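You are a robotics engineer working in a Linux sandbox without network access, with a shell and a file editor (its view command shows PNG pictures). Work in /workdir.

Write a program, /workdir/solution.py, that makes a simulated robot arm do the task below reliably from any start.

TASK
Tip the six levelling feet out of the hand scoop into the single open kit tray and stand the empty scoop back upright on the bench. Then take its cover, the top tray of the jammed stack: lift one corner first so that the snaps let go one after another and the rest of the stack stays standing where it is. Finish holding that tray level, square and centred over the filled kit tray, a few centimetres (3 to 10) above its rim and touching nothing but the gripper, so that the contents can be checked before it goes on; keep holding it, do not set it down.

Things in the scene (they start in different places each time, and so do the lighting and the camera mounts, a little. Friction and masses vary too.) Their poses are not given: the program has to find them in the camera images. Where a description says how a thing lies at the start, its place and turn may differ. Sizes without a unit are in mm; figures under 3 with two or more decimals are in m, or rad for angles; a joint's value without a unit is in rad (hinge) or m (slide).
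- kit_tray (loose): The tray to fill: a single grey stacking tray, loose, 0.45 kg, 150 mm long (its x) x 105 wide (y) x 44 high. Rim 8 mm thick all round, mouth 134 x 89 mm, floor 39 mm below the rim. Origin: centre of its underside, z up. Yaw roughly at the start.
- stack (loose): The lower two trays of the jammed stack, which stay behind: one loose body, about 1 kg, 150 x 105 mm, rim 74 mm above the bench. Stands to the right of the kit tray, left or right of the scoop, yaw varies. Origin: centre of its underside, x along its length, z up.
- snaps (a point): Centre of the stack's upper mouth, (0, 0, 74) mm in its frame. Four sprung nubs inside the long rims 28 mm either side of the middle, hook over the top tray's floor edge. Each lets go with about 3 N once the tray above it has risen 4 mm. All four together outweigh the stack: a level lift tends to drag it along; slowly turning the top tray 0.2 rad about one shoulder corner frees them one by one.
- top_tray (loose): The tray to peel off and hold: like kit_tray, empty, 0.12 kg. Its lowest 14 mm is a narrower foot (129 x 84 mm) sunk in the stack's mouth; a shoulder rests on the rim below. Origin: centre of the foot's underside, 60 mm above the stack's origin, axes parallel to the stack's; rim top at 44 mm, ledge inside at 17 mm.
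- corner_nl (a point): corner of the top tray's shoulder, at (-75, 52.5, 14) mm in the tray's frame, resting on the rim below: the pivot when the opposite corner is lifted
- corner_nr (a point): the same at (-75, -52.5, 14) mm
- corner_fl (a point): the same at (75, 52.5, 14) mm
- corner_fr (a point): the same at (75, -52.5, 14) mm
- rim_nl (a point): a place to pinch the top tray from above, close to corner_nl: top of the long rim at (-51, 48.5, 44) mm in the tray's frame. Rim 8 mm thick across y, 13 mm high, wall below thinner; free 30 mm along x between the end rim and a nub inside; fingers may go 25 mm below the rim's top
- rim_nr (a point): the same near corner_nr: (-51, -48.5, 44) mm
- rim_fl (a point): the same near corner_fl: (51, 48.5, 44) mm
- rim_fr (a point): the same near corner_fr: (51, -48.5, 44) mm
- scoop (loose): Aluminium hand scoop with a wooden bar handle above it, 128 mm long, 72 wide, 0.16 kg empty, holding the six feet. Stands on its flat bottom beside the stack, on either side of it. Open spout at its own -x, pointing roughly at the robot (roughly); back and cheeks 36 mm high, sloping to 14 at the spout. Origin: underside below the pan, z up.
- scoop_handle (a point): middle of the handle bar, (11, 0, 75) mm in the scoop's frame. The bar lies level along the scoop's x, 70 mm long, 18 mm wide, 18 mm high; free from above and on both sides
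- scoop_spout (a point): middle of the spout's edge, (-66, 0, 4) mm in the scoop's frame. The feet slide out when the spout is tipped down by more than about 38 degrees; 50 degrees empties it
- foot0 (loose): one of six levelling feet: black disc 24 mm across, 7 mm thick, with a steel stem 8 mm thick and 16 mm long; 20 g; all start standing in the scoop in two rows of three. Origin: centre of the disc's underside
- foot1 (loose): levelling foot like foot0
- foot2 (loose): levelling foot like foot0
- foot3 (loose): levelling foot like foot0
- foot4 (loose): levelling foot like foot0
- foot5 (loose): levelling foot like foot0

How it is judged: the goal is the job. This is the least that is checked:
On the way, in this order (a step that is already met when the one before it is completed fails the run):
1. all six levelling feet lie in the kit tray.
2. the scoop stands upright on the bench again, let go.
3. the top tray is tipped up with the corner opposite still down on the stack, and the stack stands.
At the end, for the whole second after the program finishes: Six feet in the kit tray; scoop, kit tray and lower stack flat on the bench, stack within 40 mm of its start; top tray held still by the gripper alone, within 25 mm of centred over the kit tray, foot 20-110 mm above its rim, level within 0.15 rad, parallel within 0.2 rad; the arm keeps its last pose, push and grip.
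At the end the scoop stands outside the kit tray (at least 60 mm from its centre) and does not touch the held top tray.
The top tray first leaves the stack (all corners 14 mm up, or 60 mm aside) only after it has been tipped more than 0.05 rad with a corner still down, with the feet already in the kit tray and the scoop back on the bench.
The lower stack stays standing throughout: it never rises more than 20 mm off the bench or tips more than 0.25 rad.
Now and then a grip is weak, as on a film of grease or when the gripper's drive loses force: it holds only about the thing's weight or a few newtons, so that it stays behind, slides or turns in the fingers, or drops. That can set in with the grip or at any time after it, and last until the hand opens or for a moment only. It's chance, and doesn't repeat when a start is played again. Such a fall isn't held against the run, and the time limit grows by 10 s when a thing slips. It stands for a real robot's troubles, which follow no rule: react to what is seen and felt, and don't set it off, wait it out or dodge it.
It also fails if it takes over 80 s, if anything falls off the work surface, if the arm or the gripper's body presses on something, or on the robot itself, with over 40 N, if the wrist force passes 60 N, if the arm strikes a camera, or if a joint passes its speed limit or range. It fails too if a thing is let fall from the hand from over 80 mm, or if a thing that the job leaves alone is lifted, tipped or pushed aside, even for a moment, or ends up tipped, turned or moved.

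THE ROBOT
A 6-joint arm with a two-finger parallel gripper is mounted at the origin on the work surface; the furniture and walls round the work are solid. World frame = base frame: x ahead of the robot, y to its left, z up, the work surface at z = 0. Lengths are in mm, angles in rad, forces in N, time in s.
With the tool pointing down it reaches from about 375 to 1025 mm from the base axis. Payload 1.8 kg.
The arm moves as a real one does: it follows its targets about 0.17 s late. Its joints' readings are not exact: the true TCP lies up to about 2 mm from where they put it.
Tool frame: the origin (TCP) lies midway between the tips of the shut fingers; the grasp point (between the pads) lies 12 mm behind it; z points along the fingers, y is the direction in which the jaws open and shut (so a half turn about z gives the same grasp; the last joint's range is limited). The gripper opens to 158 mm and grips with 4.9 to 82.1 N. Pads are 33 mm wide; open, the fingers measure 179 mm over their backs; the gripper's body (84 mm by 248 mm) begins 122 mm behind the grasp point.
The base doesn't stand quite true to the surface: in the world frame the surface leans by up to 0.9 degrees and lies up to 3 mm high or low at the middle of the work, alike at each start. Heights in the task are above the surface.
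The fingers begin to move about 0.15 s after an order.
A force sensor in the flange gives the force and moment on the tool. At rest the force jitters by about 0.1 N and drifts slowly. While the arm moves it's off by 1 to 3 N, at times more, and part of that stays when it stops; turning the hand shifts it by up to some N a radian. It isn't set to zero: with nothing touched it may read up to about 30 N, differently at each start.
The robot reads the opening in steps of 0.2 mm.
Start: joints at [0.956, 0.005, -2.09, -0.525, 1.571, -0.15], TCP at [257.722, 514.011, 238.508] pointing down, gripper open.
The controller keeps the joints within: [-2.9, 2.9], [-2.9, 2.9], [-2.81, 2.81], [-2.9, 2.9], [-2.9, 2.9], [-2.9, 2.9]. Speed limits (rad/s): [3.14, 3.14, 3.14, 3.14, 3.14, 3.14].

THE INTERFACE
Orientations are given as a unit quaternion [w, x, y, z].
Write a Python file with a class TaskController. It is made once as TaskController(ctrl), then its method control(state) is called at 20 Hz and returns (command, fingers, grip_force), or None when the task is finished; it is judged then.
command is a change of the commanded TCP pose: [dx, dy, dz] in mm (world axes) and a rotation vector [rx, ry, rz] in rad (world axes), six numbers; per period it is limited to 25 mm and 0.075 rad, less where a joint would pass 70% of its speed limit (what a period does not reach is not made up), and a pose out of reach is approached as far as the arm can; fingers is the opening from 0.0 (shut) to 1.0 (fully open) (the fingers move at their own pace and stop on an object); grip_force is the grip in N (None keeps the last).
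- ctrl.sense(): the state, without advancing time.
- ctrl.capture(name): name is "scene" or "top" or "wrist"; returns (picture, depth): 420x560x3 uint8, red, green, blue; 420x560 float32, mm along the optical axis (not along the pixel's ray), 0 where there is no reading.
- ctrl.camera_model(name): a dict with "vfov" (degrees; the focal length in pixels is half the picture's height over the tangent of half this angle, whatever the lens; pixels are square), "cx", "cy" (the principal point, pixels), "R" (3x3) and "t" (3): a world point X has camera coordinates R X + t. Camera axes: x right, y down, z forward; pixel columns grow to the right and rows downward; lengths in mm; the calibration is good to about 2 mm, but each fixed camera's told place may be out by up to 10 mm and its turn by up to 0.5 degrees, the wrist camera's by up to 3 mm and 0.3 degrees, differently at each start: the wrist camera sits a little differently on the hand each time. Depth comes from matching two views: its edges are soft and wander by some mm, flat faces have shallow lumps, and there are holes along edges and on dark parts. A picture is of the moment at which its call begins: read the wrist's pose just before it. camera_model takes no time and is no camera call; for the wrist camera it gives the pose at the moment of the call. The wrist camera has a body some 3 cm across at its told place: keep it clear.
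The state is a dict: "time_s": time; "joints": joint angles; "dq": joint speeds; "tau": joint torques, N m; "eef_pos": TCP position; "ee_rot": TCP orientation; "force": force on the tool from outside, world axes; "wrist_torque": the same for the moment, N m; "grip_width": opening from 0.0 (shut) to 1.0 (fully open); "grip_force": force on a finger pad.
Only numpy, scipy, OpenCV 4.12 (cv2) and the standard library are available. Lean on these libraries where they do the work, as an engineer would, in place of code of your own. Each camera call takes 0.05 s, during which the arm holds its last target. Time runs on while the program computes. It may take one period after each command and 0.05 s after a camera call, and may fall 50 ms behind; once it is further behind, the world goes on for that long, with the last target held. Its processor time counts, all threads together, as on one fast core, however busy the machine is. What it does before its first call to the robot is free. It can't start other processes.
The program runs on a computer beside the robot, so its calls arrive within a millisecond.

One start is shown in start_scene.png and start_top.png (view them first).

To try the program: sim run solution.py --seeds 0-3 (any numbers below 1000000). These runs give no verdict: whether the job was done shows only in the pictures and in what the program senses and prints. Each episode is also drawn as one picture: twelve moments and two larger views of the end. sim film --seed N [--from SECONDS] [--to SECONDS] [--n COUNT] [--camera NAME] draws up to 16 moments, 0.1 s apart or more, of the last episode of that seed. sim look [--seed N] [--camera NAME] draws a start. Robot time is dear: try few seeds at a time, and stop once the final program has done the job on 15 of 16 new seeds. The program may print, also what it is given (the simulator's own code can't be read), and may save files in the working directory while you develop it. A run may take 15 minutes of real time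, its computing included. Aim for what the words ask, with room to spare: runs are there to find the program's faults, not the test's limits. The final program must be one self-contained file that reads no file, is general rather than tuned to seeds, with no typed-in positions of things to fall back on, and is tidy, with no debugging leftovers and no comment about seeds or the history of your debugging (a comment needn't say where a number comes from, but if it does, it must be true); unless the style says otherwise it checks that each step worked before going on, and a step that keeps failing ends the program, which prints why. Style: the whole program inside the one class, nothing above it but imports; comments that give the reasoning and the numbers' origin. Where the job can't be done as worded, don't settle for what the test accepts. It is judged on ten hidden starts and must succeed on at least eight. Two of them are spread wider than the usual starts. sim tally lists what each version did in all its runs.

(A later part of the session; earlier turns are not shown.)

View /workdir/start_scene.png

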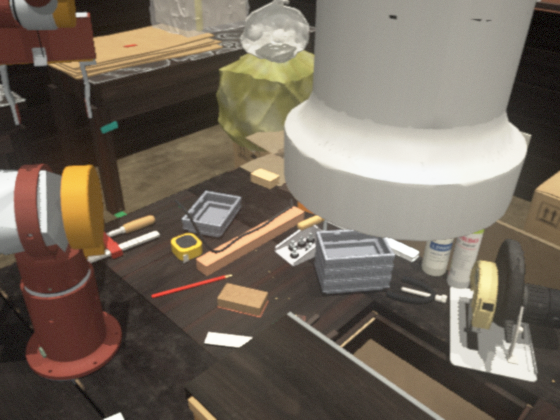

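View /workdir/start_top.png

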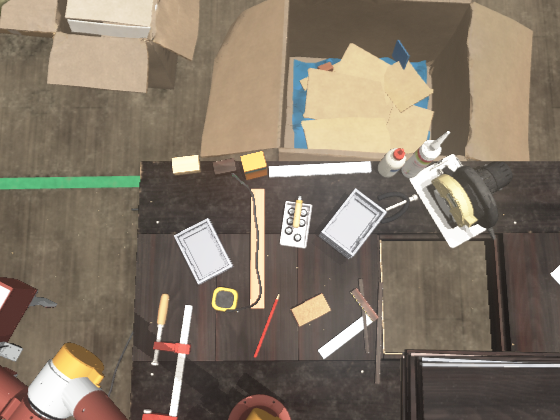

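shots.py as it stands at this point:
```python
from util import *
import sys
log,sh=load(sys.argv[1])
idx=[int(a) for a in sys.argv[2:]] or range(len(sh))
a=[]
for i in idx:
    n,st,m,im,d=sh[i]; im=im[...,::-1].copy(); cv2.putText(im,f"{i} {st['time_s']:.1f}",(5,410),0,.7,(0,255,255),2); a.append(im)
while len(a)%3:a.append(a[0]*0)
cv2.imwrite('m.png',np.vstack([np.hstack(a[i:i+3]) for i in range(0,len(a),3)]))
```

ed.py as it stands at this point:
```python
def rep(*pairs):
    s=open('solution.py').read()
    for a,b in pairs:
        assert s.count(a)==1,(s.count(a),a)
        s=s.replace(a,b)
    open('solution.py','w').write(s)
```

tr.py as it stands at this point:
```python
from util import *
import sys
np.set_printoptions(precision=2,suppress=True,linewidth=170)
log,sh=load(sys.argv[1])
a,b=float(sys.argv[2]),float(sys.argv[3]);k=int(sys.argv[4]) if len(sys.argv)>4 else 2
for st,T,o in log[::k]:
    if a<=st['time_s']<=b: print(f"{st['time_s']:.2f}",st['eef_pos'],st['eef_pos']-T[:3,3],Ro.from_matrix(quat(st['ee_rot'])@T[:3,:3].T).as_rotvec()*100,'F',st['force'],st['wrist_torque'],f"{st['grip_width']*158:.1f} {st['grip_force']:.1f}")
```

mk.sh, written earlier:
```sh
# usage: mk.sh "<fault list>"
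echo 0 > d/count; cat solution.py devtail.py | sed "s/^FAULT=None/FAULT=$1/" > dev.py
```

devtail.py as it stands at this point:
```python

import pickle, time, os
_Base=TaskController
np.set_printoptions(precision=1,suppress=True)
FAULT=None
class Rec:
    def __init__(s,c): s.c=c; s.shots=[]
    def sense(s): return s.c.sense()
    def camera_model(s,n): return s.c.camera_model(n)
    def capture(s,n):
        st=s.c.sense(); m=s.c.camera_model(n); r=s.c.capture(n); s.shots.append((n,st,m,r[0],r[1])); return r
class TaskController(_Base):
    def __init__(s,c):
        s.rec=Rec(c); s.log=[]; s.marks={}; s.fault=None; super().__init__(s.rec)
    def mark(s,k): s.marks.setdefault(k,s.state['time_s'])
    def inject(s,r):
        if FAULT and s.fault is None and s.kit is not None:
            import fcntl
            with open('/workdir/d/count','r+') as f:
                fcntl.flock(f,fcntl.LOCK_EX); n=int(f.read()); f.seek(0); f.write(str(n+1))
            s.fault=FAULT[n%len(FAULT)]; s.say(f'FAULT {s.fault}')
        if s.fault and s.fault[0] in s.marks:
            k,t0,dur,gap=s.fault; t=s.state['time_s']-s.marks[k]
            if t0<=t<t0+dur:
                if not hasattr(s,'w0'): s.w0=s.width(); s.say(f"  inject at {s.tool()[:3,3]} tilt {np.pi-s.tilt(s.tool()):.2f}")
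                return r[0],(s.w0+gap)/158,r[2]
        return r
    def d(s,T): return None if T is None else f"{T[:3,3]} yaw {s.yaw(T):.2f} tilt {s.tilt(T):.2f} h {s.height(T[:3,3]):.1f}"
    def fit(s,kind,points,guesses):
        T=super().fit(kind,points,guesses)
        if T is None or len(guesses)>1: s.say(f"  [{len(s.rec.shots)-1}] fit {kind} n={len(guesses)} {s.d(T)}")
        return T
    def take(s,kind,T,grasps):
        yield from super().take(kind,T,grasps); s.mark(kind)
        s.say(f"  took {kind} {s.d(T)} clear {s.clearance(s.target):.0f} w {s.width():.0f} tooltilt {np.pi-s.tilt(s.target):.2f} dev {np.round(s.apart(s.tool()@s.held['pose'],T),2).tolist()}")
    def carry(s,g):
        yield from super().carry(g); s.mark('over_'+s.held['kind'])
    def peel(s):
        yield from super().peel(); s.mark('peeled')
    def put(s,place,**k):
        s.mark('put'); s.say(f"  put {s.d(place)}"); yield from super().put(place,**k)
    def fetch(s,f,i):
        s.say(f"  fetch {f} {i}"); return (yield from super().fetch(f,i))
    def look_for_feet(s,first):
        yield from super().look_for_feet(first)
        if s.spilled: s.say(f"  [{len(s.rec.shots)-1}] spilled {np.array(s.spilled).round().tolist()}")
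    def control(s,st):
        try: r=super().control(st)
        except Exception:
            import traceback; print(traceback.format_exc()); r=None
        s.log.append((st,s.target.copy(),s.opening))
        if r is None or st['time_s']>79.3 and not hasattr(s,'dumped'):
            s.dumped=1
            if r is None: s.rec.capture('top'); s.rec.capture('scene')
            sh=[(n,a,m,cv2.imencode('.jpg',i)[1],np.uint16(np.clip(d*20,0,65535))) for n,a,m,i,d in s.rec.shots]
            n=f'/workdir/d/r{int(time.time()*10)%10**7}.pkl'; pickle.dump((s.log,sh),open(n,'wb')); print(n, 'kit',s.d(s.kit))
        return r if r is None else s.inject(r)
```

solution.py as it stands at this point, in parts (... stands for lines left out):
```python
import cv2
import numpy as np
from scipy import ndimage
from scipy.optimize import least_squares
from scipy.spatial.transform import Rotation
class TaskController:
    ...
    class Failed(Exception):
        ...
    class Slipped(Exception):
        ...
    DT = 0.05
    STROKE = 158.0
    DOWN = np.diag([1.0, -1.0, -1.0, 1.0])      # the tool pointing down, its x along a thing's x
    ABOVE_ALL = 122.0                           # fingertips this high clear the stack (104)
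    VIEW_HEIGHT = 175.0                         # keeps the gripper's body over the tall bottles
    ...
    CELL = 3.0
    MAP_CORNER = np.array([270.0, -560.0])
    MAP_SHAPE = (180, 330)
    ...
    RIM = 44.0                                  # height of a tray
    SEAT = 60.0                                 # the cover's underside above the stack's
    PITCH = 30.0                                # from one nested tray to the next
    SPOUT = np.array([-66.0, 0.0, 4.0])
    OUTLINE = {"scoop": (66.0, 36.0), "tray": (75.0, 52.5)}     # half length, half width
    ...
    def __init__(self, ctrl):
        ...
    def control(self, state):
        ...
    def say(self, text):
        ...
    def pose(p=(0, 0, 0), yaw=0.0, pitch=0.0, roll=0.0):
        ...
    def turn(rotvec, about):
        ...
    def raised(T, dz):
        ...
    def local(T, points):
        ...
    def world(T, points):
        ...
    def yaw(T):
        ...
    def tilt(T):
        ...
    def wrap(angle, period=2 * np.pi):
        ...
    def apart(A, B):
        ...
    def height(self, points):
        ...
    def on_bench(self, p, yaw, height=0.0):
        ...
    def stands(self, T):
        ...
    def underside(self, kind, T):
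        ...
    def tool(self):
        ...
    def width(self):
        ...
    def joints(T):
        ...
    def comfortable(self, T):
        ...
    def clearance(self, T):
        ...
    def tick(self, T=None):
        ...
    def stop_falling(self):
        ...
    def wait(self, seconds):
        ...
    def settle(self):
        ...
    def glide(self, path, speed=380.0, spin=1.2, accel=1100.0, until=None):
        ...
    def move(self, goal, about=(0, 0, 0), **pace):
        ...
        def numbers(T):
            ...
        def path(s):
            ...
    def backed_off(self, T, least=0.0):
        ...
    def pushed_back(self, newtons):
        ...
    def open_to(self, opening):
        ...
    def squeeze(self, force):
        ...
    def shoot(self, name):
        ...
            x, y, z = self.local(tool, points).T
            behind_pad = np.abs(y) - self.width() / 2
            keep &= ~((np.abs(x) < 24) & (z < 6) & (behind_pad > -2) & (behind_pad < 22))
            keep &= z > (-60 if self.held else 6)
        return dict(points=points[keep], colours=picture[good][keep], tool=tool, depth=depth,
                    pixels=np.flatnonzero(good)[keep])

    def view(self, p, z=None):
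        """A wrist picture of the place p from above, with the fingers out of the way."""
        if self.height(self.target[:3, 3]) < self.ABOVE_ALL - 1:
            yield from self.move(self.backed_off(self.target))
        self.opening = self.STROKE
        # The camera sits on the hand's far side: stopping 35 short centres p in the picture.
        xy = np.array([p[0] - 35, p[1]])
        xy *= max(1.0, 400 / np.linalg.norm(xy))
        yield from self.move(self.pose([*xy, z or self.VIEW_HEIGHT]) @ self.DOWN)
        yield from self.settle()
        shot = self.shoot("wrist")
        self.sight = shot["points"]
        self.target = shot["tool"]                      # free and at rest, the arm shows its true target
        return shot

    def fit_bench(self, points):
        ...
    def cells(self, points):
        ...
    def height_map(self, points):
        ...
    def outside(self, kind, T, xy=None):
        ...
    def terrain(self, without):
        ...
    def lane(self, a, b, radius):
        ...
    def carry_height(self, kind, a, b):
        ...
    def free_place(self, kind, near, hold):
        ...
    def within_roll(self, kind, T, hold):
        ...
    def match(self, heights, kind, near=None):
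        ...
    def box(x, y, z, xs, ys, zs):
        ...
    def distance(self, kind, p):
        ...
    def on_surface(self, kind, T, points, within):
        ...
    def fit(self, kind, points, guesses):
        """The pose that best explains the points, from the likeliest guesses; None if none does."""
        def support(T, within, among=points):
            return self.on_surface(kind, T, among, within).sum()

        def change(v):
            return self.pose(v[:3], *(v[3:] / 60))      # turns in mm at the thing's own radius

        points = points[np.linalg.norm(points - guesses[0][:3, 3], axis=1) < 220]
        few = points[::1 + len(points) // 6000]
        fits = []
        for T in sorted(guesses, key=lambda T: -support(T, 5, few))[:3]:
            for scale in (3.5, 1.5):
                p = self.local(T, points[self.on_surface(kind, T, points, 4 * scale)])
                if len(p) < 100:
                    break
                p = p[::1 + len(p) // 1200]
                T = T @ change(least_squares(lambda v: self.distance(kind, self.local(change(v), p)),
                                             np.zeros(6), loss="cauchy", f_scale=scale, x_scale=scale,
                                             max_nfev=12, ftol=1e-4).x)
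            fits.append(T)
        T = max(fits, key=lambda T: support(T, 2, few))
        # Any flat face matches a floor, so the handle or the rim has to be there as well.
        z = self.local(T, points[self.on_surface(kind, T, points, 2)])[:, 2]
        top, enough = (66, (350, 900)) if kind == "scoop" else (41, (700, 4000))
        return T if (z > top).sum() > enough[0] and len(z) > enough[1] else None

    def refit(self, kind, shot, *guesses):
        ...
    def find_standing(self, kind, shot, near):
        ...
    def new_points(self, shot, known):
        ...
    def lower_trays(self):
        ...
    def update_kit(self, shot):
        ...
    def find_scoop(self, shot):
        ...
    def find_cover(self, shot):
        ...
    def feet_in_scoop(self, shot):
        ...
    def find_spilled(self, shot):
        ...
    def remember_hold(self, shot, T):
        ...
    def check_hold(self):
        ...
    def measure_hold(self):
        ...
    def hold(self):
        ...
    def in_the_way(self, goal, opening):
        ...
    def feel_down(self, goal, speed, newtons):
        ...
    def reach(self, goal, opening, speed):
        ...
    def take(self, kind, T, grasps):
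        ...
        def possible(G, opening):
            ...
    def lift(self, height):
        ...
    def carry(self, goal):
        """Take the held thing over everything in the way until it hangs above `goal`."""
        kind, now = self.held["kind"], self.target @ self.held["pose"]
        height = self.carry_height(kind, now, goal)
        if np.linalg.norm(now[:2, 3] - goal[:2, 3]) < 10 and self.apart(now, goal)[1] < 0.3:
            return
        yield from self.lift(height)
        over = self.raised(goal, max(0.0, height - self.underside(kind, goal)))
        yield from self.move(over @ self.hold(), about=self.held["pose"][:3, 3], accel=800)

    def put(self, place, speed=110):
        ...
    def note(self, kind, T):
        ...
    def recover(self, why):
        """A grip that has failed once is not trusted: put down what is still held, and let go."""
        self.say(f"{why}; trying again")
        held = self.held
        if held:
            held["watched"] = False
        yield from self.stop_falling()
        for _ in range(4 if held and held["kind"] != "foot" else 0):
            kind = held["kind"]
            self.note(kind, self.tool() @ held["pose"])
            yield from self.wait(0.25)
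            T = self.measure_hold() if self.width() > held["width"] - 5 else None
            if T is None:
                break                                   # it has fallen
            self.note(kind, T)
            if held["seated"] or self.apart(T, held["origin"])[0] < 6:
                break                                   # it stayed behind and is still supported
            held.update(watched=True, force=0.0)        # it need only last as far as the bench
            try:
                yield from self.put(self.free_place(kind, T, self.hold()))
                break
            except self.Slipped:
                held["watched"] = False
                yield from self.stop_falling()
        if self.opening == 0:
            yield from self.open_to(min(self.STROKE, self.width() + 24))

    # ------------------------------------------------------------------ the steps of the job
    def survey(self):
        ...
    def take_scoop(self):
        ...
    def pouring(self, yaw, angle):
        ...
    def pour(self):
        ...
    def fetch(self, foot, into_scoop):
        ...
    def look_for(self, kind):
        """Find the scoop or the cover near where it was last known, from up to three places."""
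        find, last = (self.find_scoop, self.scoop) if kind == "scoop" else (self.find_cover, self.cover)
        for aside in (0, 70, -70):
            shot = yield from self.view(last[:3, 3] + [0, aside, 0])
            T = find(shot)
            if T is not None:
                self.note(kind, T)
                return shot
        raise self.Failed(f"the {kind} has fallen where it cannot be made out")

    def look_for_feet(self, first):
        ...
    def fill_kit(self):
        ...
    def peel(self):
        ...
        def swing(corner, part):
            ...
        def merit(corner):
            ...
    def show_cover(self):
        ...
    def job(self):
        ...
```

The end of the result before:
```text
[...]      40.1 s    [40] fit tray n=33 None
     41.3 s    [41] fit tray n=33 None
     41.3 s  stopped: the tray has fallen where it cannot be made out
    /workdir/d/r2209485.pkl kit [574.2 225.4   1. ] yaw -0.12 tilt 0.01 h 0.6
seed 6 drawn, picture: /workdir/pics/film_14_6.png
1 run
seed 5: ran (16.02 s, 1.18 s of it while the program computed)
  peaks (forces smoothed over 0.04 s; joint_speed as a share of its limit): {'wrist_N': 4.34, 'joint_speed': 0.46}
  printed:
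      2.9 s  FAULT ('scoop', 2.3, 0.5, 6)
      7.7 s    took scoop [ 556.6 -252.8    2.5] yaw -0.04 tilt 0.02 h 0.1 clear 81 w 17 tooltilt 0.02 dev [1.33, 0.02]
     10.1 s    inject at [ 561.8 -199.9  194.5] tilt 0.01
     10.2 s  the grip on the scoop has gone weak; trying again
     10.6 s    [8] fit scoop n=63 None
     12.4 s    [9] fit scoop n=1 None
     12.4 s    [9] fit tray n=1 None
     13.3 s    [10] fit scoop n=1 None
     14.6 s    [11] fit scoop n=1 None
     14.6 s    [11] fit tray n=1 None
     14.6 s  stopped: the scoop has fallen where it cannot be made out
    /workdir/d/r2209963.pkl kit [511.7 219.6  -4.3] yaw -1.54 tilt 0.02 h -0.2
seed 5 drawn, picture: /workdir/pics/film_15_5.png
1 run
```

```bash
cd /workdir; python3 shots.py d/r2209485.pkl 38 39 43; cp m.png m2.png; python3 shots.py d/r2209963.pkl 8 9 13; cp m.png m3.png;  python3 shots.py d/r2208184.pkl 15 26 44; python3 -c "
import cv2,numpy as np
cv2.imwrite('m.png',np.vstack([cv2.imread('m2.png'),cv2.imread('m3.png'),cv2.imread('m.png')]))"
```

View /workdir/m.png

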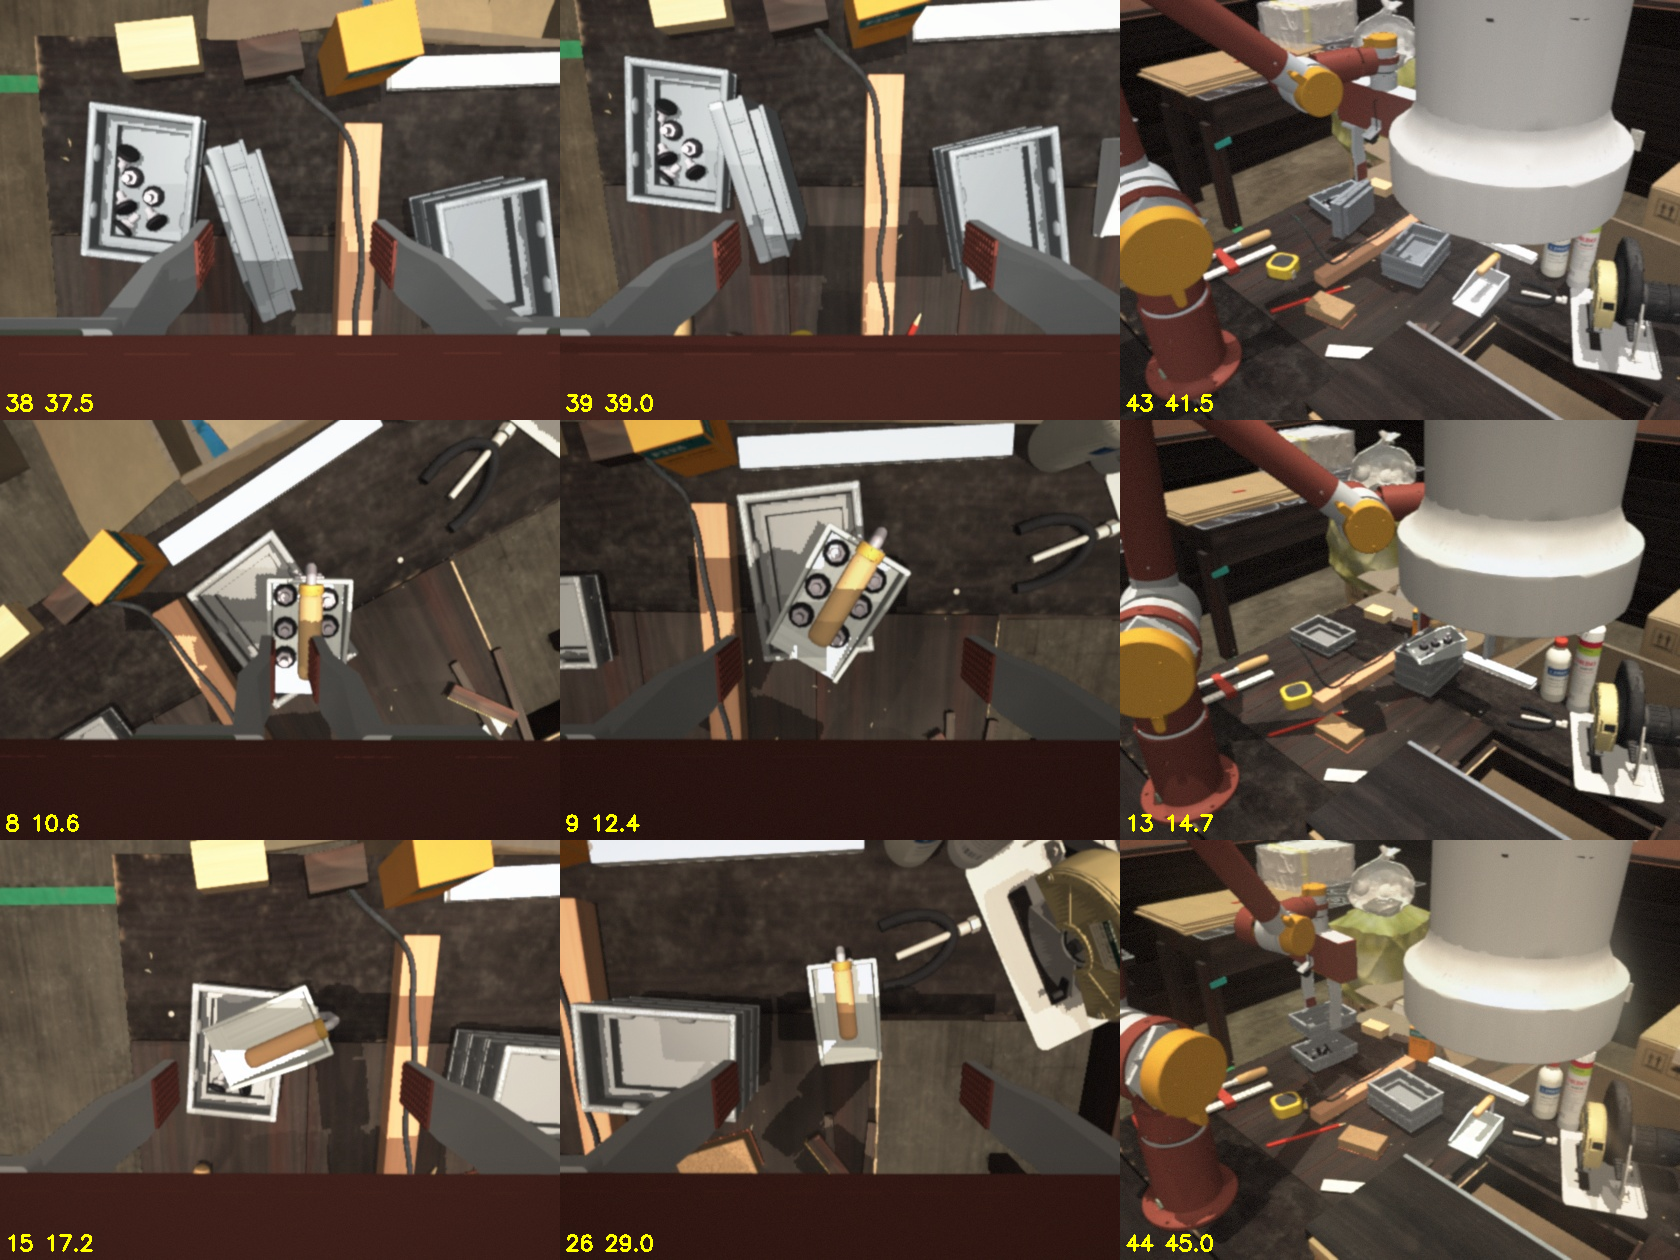

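```bash
cd /workdir; cat > e3.py <<'E'
from ed import rep
rep(
("""about=self.held["pose"][:3, 3], accel=800)""","""about=self.held["pose"][:3, 3], speed=250, accel=700)"""),
("""        \"\"\"Take the held thing over everything in the way until it hangs above `goal`.\"\"\"
""","""        \"\"\"Take the held thing over everything in the way until it hangs above `goal`.

        The pace is gentle: a thing that falls with much sideways speed trips and lands on its side.
        \"\"\"
"""),
("""            yield from self.open_to(min(self.STROKE, self.width() + 24))
""","""            yield from self.open_to(min(self.STROKE, self.width() + 24))
        yield from self.move(self.backed_off(self.target, least=40))
"""),
("""            shot = yield from self.view(last[:3, 3] + [0, aside, 0])
""","""            # It lies no higher than where it was let go, but that may be on top of the stack.
            shot = yield from self.view(last[:3, 3] + [0, aside, 0], max(self.VIEW_HEIGHT, last[2, 3] + 105))
"""),
("def view(self, p, z=None):","def view(self, p, z=VIEW_HEIGHT):"),
("z or self.VIEW_HEIGHT","z"),
("(66, (350, 900))","(66, (300, 800))"),
("(41, (700, 4000))","(41, (500, 3000))"),
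)
E
python3 e3.py; python3 - <<'E'
s=open('/workdir/devtail.py').read()
s=s.replace("    def peel(s):","""    def pouring(s,yaw,a):
        T=super().pouring(yaw,a)
        if s.fault and s.fault[0]=='spill' and 'put' not in s.marks: T=s.pose(T[:3,1]*s.fault[1])@T
        return T
    def peel(s):""")
open('/workdir/devtail.py','w').write(s)
E
sh mk.sh "[('scoop',2.5,.5,6)]"; sim run dev.py --seeds 5; sh mk.sh "[('spill',42,0,0),('scoop',2.0,.05,.3),('over_tray',0.2,.5,6),('peeled',1.2,.05,.3)]"; sim run dev.py --seeds 9-12
```

```text
seed 5: ran (23.39 s, 1.39 s of it while the program computed)
  peaks (forces smoothed over 0.04 s; joint_speed as a share of its limit): {'wrist_N': 10.22, 'joint_speed': 0.31}
  printed:
      2.7 s  FAULT ('scoop', 2.5, 0.5, 6)
      7.5 s    took scoop [ 556.8 -252.8    2.4] yaw -0.04 tilt 0.02 h 0.0 clear 81 w 17 tooltilt 0.02 dev [1.0, 0.02]
     10.0 s    inject at [ 562.6 -215.7  194.7] tilt 0.02
     10.2 s  the grip on the scoop has gone weak; trying again
     10.5 s    [8] fit scoop n=63 None
     12.5 s    [9] fit scoop n=1 None
     12.5 s    [9] fit scoop n=90 [ 551.6 -220.4   51.5] yaw -0.45 tilt 2.04 h 49.6
     12.5 s  the scoop has fallen; standing it up
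     15.5 s  the fingers met something on the way down; trying again
     17.6 s    [10] fit tray n=1 None
     17.6 s    [10] fit scoop n=90 [ 552.9 -218.7   50.5] yaw -0.49 tilt 2.02 h 48.6
     17.6 s  the scoop has fallen; standing it up
     21.3 s    took scoop [ 552.9 -218.7   50.5] yaw -0.49 tilt 2.02 h 48.6 clear 98 w 24 tooltilt 0.33 dev [3.11, 0.06]
     21.9 s  stopped: there is no free place to put the scoop
    /workdir/d/r2210941.pkl kit [511.7 219.8  -4. ] yaw -1.54 tilt 0.01 h 0.1
seed 5 drawn, picture: /workdir/pics/film_16_5.png
1 run
seed 9: ran (55.55 s, 2.2 s of it while the program computed)
  peaks (forces smoothed over 0.04 s; joint_speed as a share of its limit): {'wrist_N': 13.23, 'joint_speed': 0.39}
  printed:
      3.5 s  FAULT ('peeled', 1.2, 0.05, 0.3)
      8.4 s    took scoop [ 487.1 -294.     6.1] yaw -0.26 tilt 0.02 h 0.0 clear 116 w 18 tooltilt 0.02 dev [0.97, 0.02]
     20.1 s    put [ 487.1 -294.     6. ] yaw -0.26 tilt 0.02 h 0.0
     33.7 s  the feet are in the kit tray and the scoop stands on the bench
     36.9 s    took tray [ 573.6 -146.2   64. ] yaw 1.16 tilt 0.01 h 59.2 clear 137 w 105 tooltilt 0.01 dev [2.37, 0.0]
     38.9 s  the grip on the tray has gone weak; trying again
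     39.1 s    [40] fit tray n=63 [ 575.7 -146.5   74.1] yaw 1.15 tilt 0.08 h 69.3
     42.0 s    [41] fit tray n=1 None
     42.0 s    [41] fit tray n=33 [ 573.6 -146.7   70.7] yaw 1.16 tilt 0.14 h 65.9
     45.9 s    took tray [ 573.6 -146.7   70.7] yaw 1.16 tilt 0.14 h 65.9 clear 156 w 105 tooltilt 0.14 dev [2.46, 0.01]
     51.9 s    inject at [560.2 -72.3 138.9] tilt 0.16
     53.9 s    [54] fit tray n=63 [504.  224.3  98.4] yaw 0.53 tilt 0.02 h 99.2
     53.9 s  holding the cover over the kit tray
    /workdir/d/r2212739.pkl kit [503.7 224.1  -0.8] yaw 0.53 tilt 0.02 h -0.1
seed 10: ran (40.72 s, 1.52 s of it while the program computed)
  peaks (forces smoothed over 0.04 s; joint_speed as a share of its limit): {'wrist_N': 12.35, 'joint_speed': 0.37}
  printed:
      2.9 s  FAULT ('scoop', 2.0, 0.05, 0.3)
      7.4 s    took scoop [ 497.5 -111.5   -0.9] yaw -0.45 tilt 0.02 h 0.5 clear 224 w 17 tooltilt 0.02 dev [2.78, 0.01]
      9.4 s    inject at [510.2 -84.8 131.2] tilt 0.02
     16.5 s    put [ 497.5 -111.5   -1.4] yaw -0.45 tilt 0.01 h 0.0
     27.3 s  the feet are in the kit tray and the scoop stands on the bench
     29.5 s    took tray [ 539.6 -262.5   60.6] yaw 0.17 tilt 0.01 h 60.1 clear 78 w 105 tooltilt 0.01 dev [0.7, 0.0]
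     39.0 s    [41] fit tray n=63 [480.2 248.5  93.5] yaw -0.90 tilt 0.01 h 99.2
     39.0 s  holding the cover over the kit tray
    /workdir/d/r2212179.pkl kit [479.9 248.8  -6.3] yaw -0.90 tilt 0.01 h -0.6
seed 11: ran (46.83 s, 1.62 s of it while the program computed)
  peaks (forces smoothed over 0.04 s; joint_speed as a share of its limit): {'wrist_N': 9.8, 'joint_speed': 0.5}
  printed:
      3.1 s  FAULT ('over_tray', 0.2, 0.5, 6)
      7.7 s    took scoop [ 487.5 -264.7    4.1] yaw -0.19 tilt 0.01 h -0.2 clear 134 w 18 tooltilt 0.01 dev [1.91, 0.01]
     17.6 s    put [ 487.5 -264.7    4.4] yaw -0.19 tilt 0.01 h 0.0
     28.8 s  the feet are in the kit tray and the scoop stands on the bench
     30.9 s    took tray [ 497.2 -108.2   61.6] yaw -0.16 tilt 0.02 h 59.4 clear 197 w 105 tooltilt 0.02 dev [1.29, 0.0]
     32.7 s  the grip on the tray has gone weak; trying again
     33.0 s    [34] fit tray n=63 [ 496.7 -112.5   69.3] yaw -0.15 tilt 0.11 h 67.0
     34.9 s    [35] fit tray n=33 [ 495.8 -113.3   70.3] yaw 2.98 tilt 0.11 h 68.0
     37.8 s    took tray [ 495.8 -113.3   70.3] yaw -0.16 tilt 0.11 h 68.0 clear 185 w 105 tooltilt 0.11 dev [1.17, 0.01]
     45.1 s    inject at [466.2 155.9 122.2] tilt 0.01
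     45.2 s    [47] fit tray n=63 [467.  155.2  97.8] yaw 0.87 tilt 0.01 h 99.4
     45.2 s  holding the cover over the kit tray
    /workdir/d/r2212601.pkl kit [467.1 156.1  -2.4] yaw 0.87 tilt 0.01 h -0.7
seed 12: stopped at 80.00 s: out of time (80.0 s, 1.31 s of it while the program computed)
  peaks (forces smoothed over 0.04 s; joint_speed as a share of its limit): {'wrist_N': 9.29, 'joint_speed': 0.46}
  printed:
      2.9 s  FAULT ('spill', 42, 0, 0)
      7.0 s    took scoop [564.7 -88.8   2.7] yaw 0.03 tilt 0.02 h 0.5 clear 161 w 18 tooltilt 0.02 dev [0.93, 0.02]
     16.1 s    put [564.7 -88.8   2.2] yaw 0.03 tilt 0.01 h 0.0
     26.3 s    [25] spilled [[508.0, 293.0, -2.0], [507.0, 216.0, -0.0], [554.0, 239.0, 0.0]]
     26.3 s  3 feet spilled, the scoop is empty
     26.3 s    fetch [553.6 238.6   0.2] False
     36.1 s    fetch [506.8 215.7  -0.1] False
     46.6 s    fetch [507.9 292.6  -1.5] True
     59.7 s    took scoop [566.7 -89.4   2.2] yaw 0.04 tilt 0.01 h -0.0 clear 158 w 18 tooltilt 0.01 dev [1.73, 0.01]
     69.6 s    put [566.7 -89.4   2.2] yaw 0.04 tilt 0.01 h 0.0
    /workdir/d/r2212757.pkl kit [433.2 202.3  -2.2] yaw 1.55 tilt 0.01 h -0.3
seed 9 drawn, picture: /workdir/pics/film_20_9.png
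seed 10 drawn, picture: /workdir/pics/film_20_10.png
seed 11 drawn, picture: /workdir/pics/film_20_11.png
seed 12 drawn, picture: /workdir/pics/film_20_12.png
4 run
```

```bash
cd /workdir; python3 tr.py d/r2212739.pkl 38.3 39.6 1; echo; python3 tr.py d/r2212601.pkl 32.2 33.4 1; echo; python3 tr.py d/r2212757.pkl 16 37 6 | cut -c1-33,110-;  python3 shots.py d/r2212757.pkl 24 26 27 28 29 30 31 45 46 | tail -1
```

View /workdir/pics/film_20_12.png

View /workdir/pics/film_16_5.png

```text
38.30 [ 572.43 -145.63   92.51] [ 0.06  1.04 -3.38] [-1.5   2.04  0.2 ] F [-3.94 -4.43 -7.26] [-0.65 -0.08  0.05] 104.7 60.0
38.35 [ 572.35 -145.74   93.18] [ 0.06  0.99 -3.09] [-1.4   1.98  0.1 ] F [-3.52 -4.73 -7.13] [-0.5  -0.18  0.03] 104.7 60.0
38.40 [ 572.28 -145.86   93.78] [ 0.07  0.93 -2.85] [-1.35  1.94  0.04] F [-4.01 -4.31 -8.02] [-0.43 -0.26 -0.  ] 104.7 60.0
38.45 [ 572.35 -146.05   94.44] [ 0.22  0.81 -2.53] [-1.3   1.88 -0.06] F [-3.42 -4.17 -9.03] [-0.38 -0.51 -0.08] 104.7 60.0
38.55 [ 572.22 -146.38   95.46] [ 0.17  0.54 -1.85] [-0.96  1.47 -0.1 ] F [-3.1  -4.33 -8.88] [-0.17 -0.52 -0.07] 104.7 60.0
38.60 [ 572.12 -146.54   95.76] [ 0.16  0.45 -1.89] [-1.1   1.61 -0.09] F [-2.95 -4.12 -8.61] [-0.14 -0.47 -0.08] 104.7 60.0
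38.65 [ 572.   -146.63   96.06] [ 0.12  0.43 -1.93] [-1.2   1.72 -0.08] F [-4.   -3.42 -8.46] [-0.04 -0.33 -0.07] 104.7 60.0
38.70 [ 571.85 -146.72   96.35] [ 0.05  0.41 -1.99] [-1.26  1.79 -0.06] F [-4.17 -2.96 -7.93] [ 0.05 -0.16 -0.04] 104.7 60.0
38.75 [ 571.69 -146.82   96.68] [-0.02  0.38 -2.  ] [-1.31  1.82 -0.04] F [-4.55 -3.15 -7.53] [ 0.12 -0.01 -0.  ] 104.7 60.0
38.80 [ 571.57 -146.96   97.04] [-0.05  0.31 -2.  ] [-1.34  1.83 -0.04] F [-5.02 -2.53 -6.5 ] [ 0.18  0.11 -0.  ] 104.7 60.0
38.85 [ 571.47 -147.14   97.41] [-0.07  0.2  -1.96] [-1.37  1.82 -0.02] F [-4.58 -2.13 -7.33] [0.13 0.01 0.02] 104.9 33.7
38.90 [ 571.25 -147.35   97.63] [-0.29 -0.01 -1.75] [-1.03  1.47 -0.04] F [-5.03 -2.46 -7.99] [0.1  0.02 0.01] 105.1 9.8
38.95 [ 571.03 -147.65   97.91] [-0.51 -0.31 -1.46] [-0.74  1.12 -0.06] F [-5.23 -2.73 -7.3 ] [0.05 0.05 0.01] 105.1 8.2
39.00 [ 571.04 -148.03   98.36] [-0.5  -0.68 -1.02] [-0.49  0.76 -0.07] F [-3.98 -3.38 -8.58] [-0.21 -0.43 -0.04] 105.1 8.0
39.05 [ 571.41 -148.61   99.02] [-0.14 -1.27 -0.35] [-0.41  0.45 -0.09] F [-4.82 -3.53 -6.6 ] [-0.1  -0.02  0.02] 105.1 8.0
39.10 [ 571.34 -148.92   99.31] [-0.2  -1.58 -0.06] [-0.38  0.32 -0.13] F [-6.36 -2.78 -5.36] [-0.07  0.3   0.02] 104.7 60.0
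39.15 [ 571.35 -148.96   99.38] [-0.19 -1.61  0.01] [-0.33  0.26 -0.13] F [-5.63 -3.16 -5.67] [-0.13  0.27 -0.  ] 104.7 60.0
39.34 [ 571.32 -148.79   99.33] [-0.22 -1.45 -0.04] [-0.22  0.21 -0.11] F [-5.61 -3.66 -5.74] [-0.25  0.3  -0.02] 104.7 60.0
39.39 [ 571.35 -148.69   99.33] [-0.19 -1.35 -0.04] [-0.19  0.2  -0.1 ] F [-5.89 -3.5  -5.51] [-0.25  0.29 -0.01] 104.7 60.0
39.44 [ 571.37 -148.61   99.33] [-0.17 -1.27 -0.04] [-0.17  0.19 -0.09] F [-5.75 -3.62 -5.79] [-0.25  0.28 -0.02] 104.7 60.0
39.49 [ 571.6  -147.82   99.24] [ 0.06 -0.48 -0.13] [ 0.06  0.12 -0.04] F [-5.07 -3.   -7.46] [-0.05  0.02  0.02] 111.3 0.0
39.54 [ 571.4  -147.57   99.06] [-0.15 -0.23 -0.31] [ 0.1   0.16 -0.03] F [-5.44 -2.6  -7.43] [-0.01  0.07  0.02] 121.8 0.0
39.59 [ 571.42 -147.93   99.17] [ 0.02 -0.49 -1.4 ] [ 0.04  0.15 -0.06] F [-4.89 -3.55 -7.  ] [-0.1   0.06  0.01] 126.3 0.0

32.22 [ 496.34 -107.97   87.31] [ 0.16 -0.8  -4.23] [ 1.52  1.99 -0.27] F [-7.68  9.8   0.04] [ 2.    0.46 -0.07] 104.7 60.0
32.27 [ 496.12 -108.17   87.73] [ 0.01 -1.06 -4.29] [ 1.47  2.07 -0.27] F [-7.64  9.21  0.14] [ 1.9   0.54 -0.07] 104.7 60.0
32.32 [ 496.04 -108.29   88.23] [ 0.   -1.24 -4.24] [ 1.43  2.11 -0.28] F [-7.49  9.17 -0.43] [ 1.8   0.44 -0.09] 104.7 60.0
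32.37 [ 496.48 -108.41   89.08] [ 0.53 -1.42 -3.85] [ 1.4   1.99 -0.33] F [-5.81  9.23 -0.82] [ 1.52 -0.25 -0.12] 104.7 60.0
32.42 [ 496.66 -109.28   90.04] [ 0.78 -2.35 -3.35] [ 1.15  1.98 -0.25] F [-8.    8.7  -0.97] [1.29 0.   0.04] 104.7 60.0
32.47 [ 496.59 -109.21   90.45] [ 0.8  -2.34 -3.4 ] [ 1.16  2.   -0.23] F [-7.79  9.83 -0.92] [ 1.29 -0.04  0.05] 104.7 60.0
32.52 [ 496.49 -109.19   90.95] [ 0.79 -2.38 -3.34] [ 1.16  2.   -0.26] F [-7.72  9.6  -1.65] [ 1.27 -0.11  0.03] 104.7 60.0
32.62 [ 496.3  -109.13   91.85] [ 0.68 -2.39 -2.9 ] [ 0.89  1.61 -0.3 ] F [-7.57  9.6  -0.5 ] [ 1.2  -0.17 -0.02] 104.7 60.0
32.67 [ 496.22 -109.16   92.2 ] [ 0.69 -2.49 -3.04] [ 0.94  1.75 -0.28] F [-8.47  9.64  0.64] [ 1.26  0.09 -0.01] 104.7 60.0
32.72 [ 495.75 -109.35   92.27] [ 0.22 -2.68 -2.97] [ 0.63  1.56 -0.2 ] F [-7.37  9.77 -4.14] [ 0.87 -0.31  0.11] 105.1 19.5
32.77 [ 494.48 -109.31   91.8 ] [-1.05 -2.64 -3.44] [ 0.4   1.47 -0.23] F [-8.4   8.95 -5.72] [ 0.77 -0.1   0.11] 105.1 11.4
32.82 [ 493.61 -109.27   91.87] [-1.92 -2.6  -3.37] [ 0.13  1.27 -0.29] F [-8.6   8.22 -6.9 ] [ 0.6  -0.07  0.03] 105.1 10.7
32.87 [ 493.32 -109.24   92.21] [-2.21 -2.57 -3.03] [-0.03  1.05 -0.26] F [-8.92  8.29 -7.17] [0.51 0.06 0.05] 105.1 10.6
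32.92 [ 493.31 -109.21   92.65] [-2.22 -2.54 -2.6 ] [-0.13  0.87 -0.26] F [-9.22  8.41 -7.37] [0.49 0.19 0.05] 105.1 10.6
32.97 [ 493.61 -109.22   93.21] [-1.92 -2.55 -2.03] [-0.2   0.69 -0.25] F [-9.32  8.17 -7.12] [0.51 0.22 0.04] 105.1 10.6
33.17 [ 494.68 -109.31   94.77] [-0.84 -2.64 -0.47] [-0.33  0.28 -0.22] F [-9.69  7.82 -6.72] [0.52 0.19 0.05] 105.1 10.6
33.22 [ 494.79 -109.29   94.92] [-0.74 -2.62 -0.32] [-0.33  0.23 -0.22] F [-10.15   7.87  -6.97] [0.46 0.24 0.02] 105.1 10.6
33.27 [ 494.88 -109.28   95.04] [-0.65 -2.61 -0.2 ] [-0.33  0.2  -0.22] F [-9.89  7.41 -7.13] [0.39 0.25 0.02] 105.1 10.6
33.32 [ 495.14 -109.95   95.51] [-0.39 -3.28  0.27] [-0.51  0.13 -0.21] F [-9.38  6.24 -6.14] [0.04 0.21 0.07] 111.5 0.0
33.37 [ 495.61 -109.84   95.86] [ 0.08 -3.17  0.62] [-0.49 -0.   -0.19] F [-9.01  6.29 -5.46] [0.03 0.15 0.08] 122.1 0.0

16.09 [487.03 118.62 114.17] [-0.] 17.6 60.0
16.39 [488.99 115.65 115.15] [  1.55] 17.6 60.0
16.69 [489.05 114.84 132.16] [-0.] 17.6 60.0
16.99 [493.67 102.69 134.16] [-7..54] 17.6 60.0
17.34 [506.91  70.63 134.59] [-13  0.51] 17.6 60.0
17.69 [528.7   18.17 134.41] [-12  0.4 ] 17.6 60.0
17.99 [545.58 -22.15 134.67] [-13  0.26] 17.6 60.0
18.34 [562.16 -63.64 134.79] [-8..11] 17.6 60.0
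18.64 [570.14 -85.   134.91] [-3.] 17.6 60.0
18.99 [578.84 -90.32 127.31] [ 5.] 17.6 60.0
19.34 [575.52 -89.59  71.11] [ 2.] 17.6 60.0
19.64 [575.54 -89.45  63.31] [ 2.] 17.6 60.0
19.94 [574.83 -89.04  61.88] [ 1.] 17.6 60.0
20.24 [574.28 -88.88  55.35] [ 1.] 17.6 60.0
20.54 [576.38 -89.21  54.06] [ 3.] 17.6 60.0
20.84 [574.21 -88.99  52.23] [ 0.] 34.6 0.0
21.14 [572.01 -88.2   58.7 ] [ -0] 41.6 0.0
21.44 [570.62 -87.59 103.53] [ -1] 41.6 0.0
21.74 [565.76 -87.06 127.3 ] [ 18.02] 60.1 0.0
22.04 [542.06 -89.73 167.54] [12.] 147.9 0.0
22.34 [531.   -89.33 175.49] [ 0.1 0.0
22.69 [525.67 -82.72 175.38] [ 15.03] 158.1 0.0
22.99 [498.54 -18.66 175.89] [ 29.03] 158.1 0.0
23.29 [456.13  78.09 176.25] [ 29.02] 158.1 0.0
23.59 [417.48 163.82 176.21] [ 15.03] 158.1 0.0
23.89 [400.7  199.66 176.11] [ 0.] 158.1 0.0
24.24 [399.53 201.4  175.47] [-2.] 158.1 0.0
24.54 [403.29 177.49 173.91] [-6.] 158.1 0.0
24.84 [414.59 107.   174.29] [-9.58.1 0.0
25.14 [426.37   7.32 172.79] [-13] 158.1 0.0
25.44 [440.74 -99.01 171.5 ] [-13] 158.1 0.0
25.74 [ 453.83 -188.69  170.89] [] 158.1 0.0
26.04 [ 463.36 -242.89  172.42] [] 158.1 0.0
26.54 [ 466.04 -253.96  173.98] [.02] 158.1 0.0
26.84 [ 468.03 -246.89  173.88] [  0.04] 158.1 0.0
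27.14 [ 473.94 -188.21  171.19] [  0.03] 158.1 0.0
27.44 [484.69 -95.63 167.55] [ -6.04] 158.1 0.0
27.74 [494.81  14.85 163.34] [ -8.04] 158.1 0.0
28.04 [505.24 119.63 158.14] [ -7] 158.1 0.0
28.34 [513.27 197.9  154.42] [ -4.02] 158.1 0.0
28.64 [518.32 233.71 152.88] [-0.] 158.1 0.0
28.99 [519.79 236.64 152.41] [-11.02] 158.1 0.0
29.29 [540.42 242.01 131.96] [-14.04] 80.9 0.0
29.59 [554.39 241.72 120.48] [-0.8.2 0.0
29.89 [560.26 241.58  97.87] [ 4.] 38.0 0.0
30.19 [558.11 240.52  46.68] [2.88.0 0.0
30.49 [557.61 240.51  36.16] [ 2.] 38.0 0.0
30.79 [555.95 239.99  19.84] [ 0.] 38.0 0.0
31.09 [555.47 239.85   5.7 ] [0.1 0.0
31.39 [555.81 240.11   3.55] [0.58.0 0.0
31.69 [557.05 240.55   4.44] [1.78.4 26.4
31.99 [556.26 240.28   4.54] [  0.03] 18.4 25.8
32.29 [548.93 238.54  47.66] [ -6.03] 18.4 25.3
32.59 [551.81 239.15 107.86] [ -2.04] 18.4 25.3
32.89 [551.92 238.93 119.19] [ 8..02] 18.4 25.3
33.19 [537.25 231.68 119.69] [15..09] 18.4 25.3
33.49 [513.46 220.04 119.93] [18..24] 18.4 25.3
33.79 [485.64 206.12 120.31] [18..36] 18.4 25.3
34.09 [459.63 193.11 120.62] [14..44] 18.4 25.3
34.39 [441.16 183.87 120.83] [6.48.4 25.3
34.69 [435.09 180.25 120.86] [ 1.] 18.4 25.3
34.99 [436.68 179.77  89.32] [ 2.] 18.4 25.3
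35.29 [435.39 179.    53.06] [1.1 25.3
35.59 [435.37 178.84  39.75] [1.08.4 25.3
35.89 [434.52 178.67  30.21] [0.28.4 25.3
36.19 [434.78 178.58  30.27] [  0.47] 31.7 0.0
36.49 [429.41 177.1   54.07] [ -4.46] 32.1 0.0
36.79 [432.55 177.88 109.22] [ -1.5 ] 32.1 0.0
```

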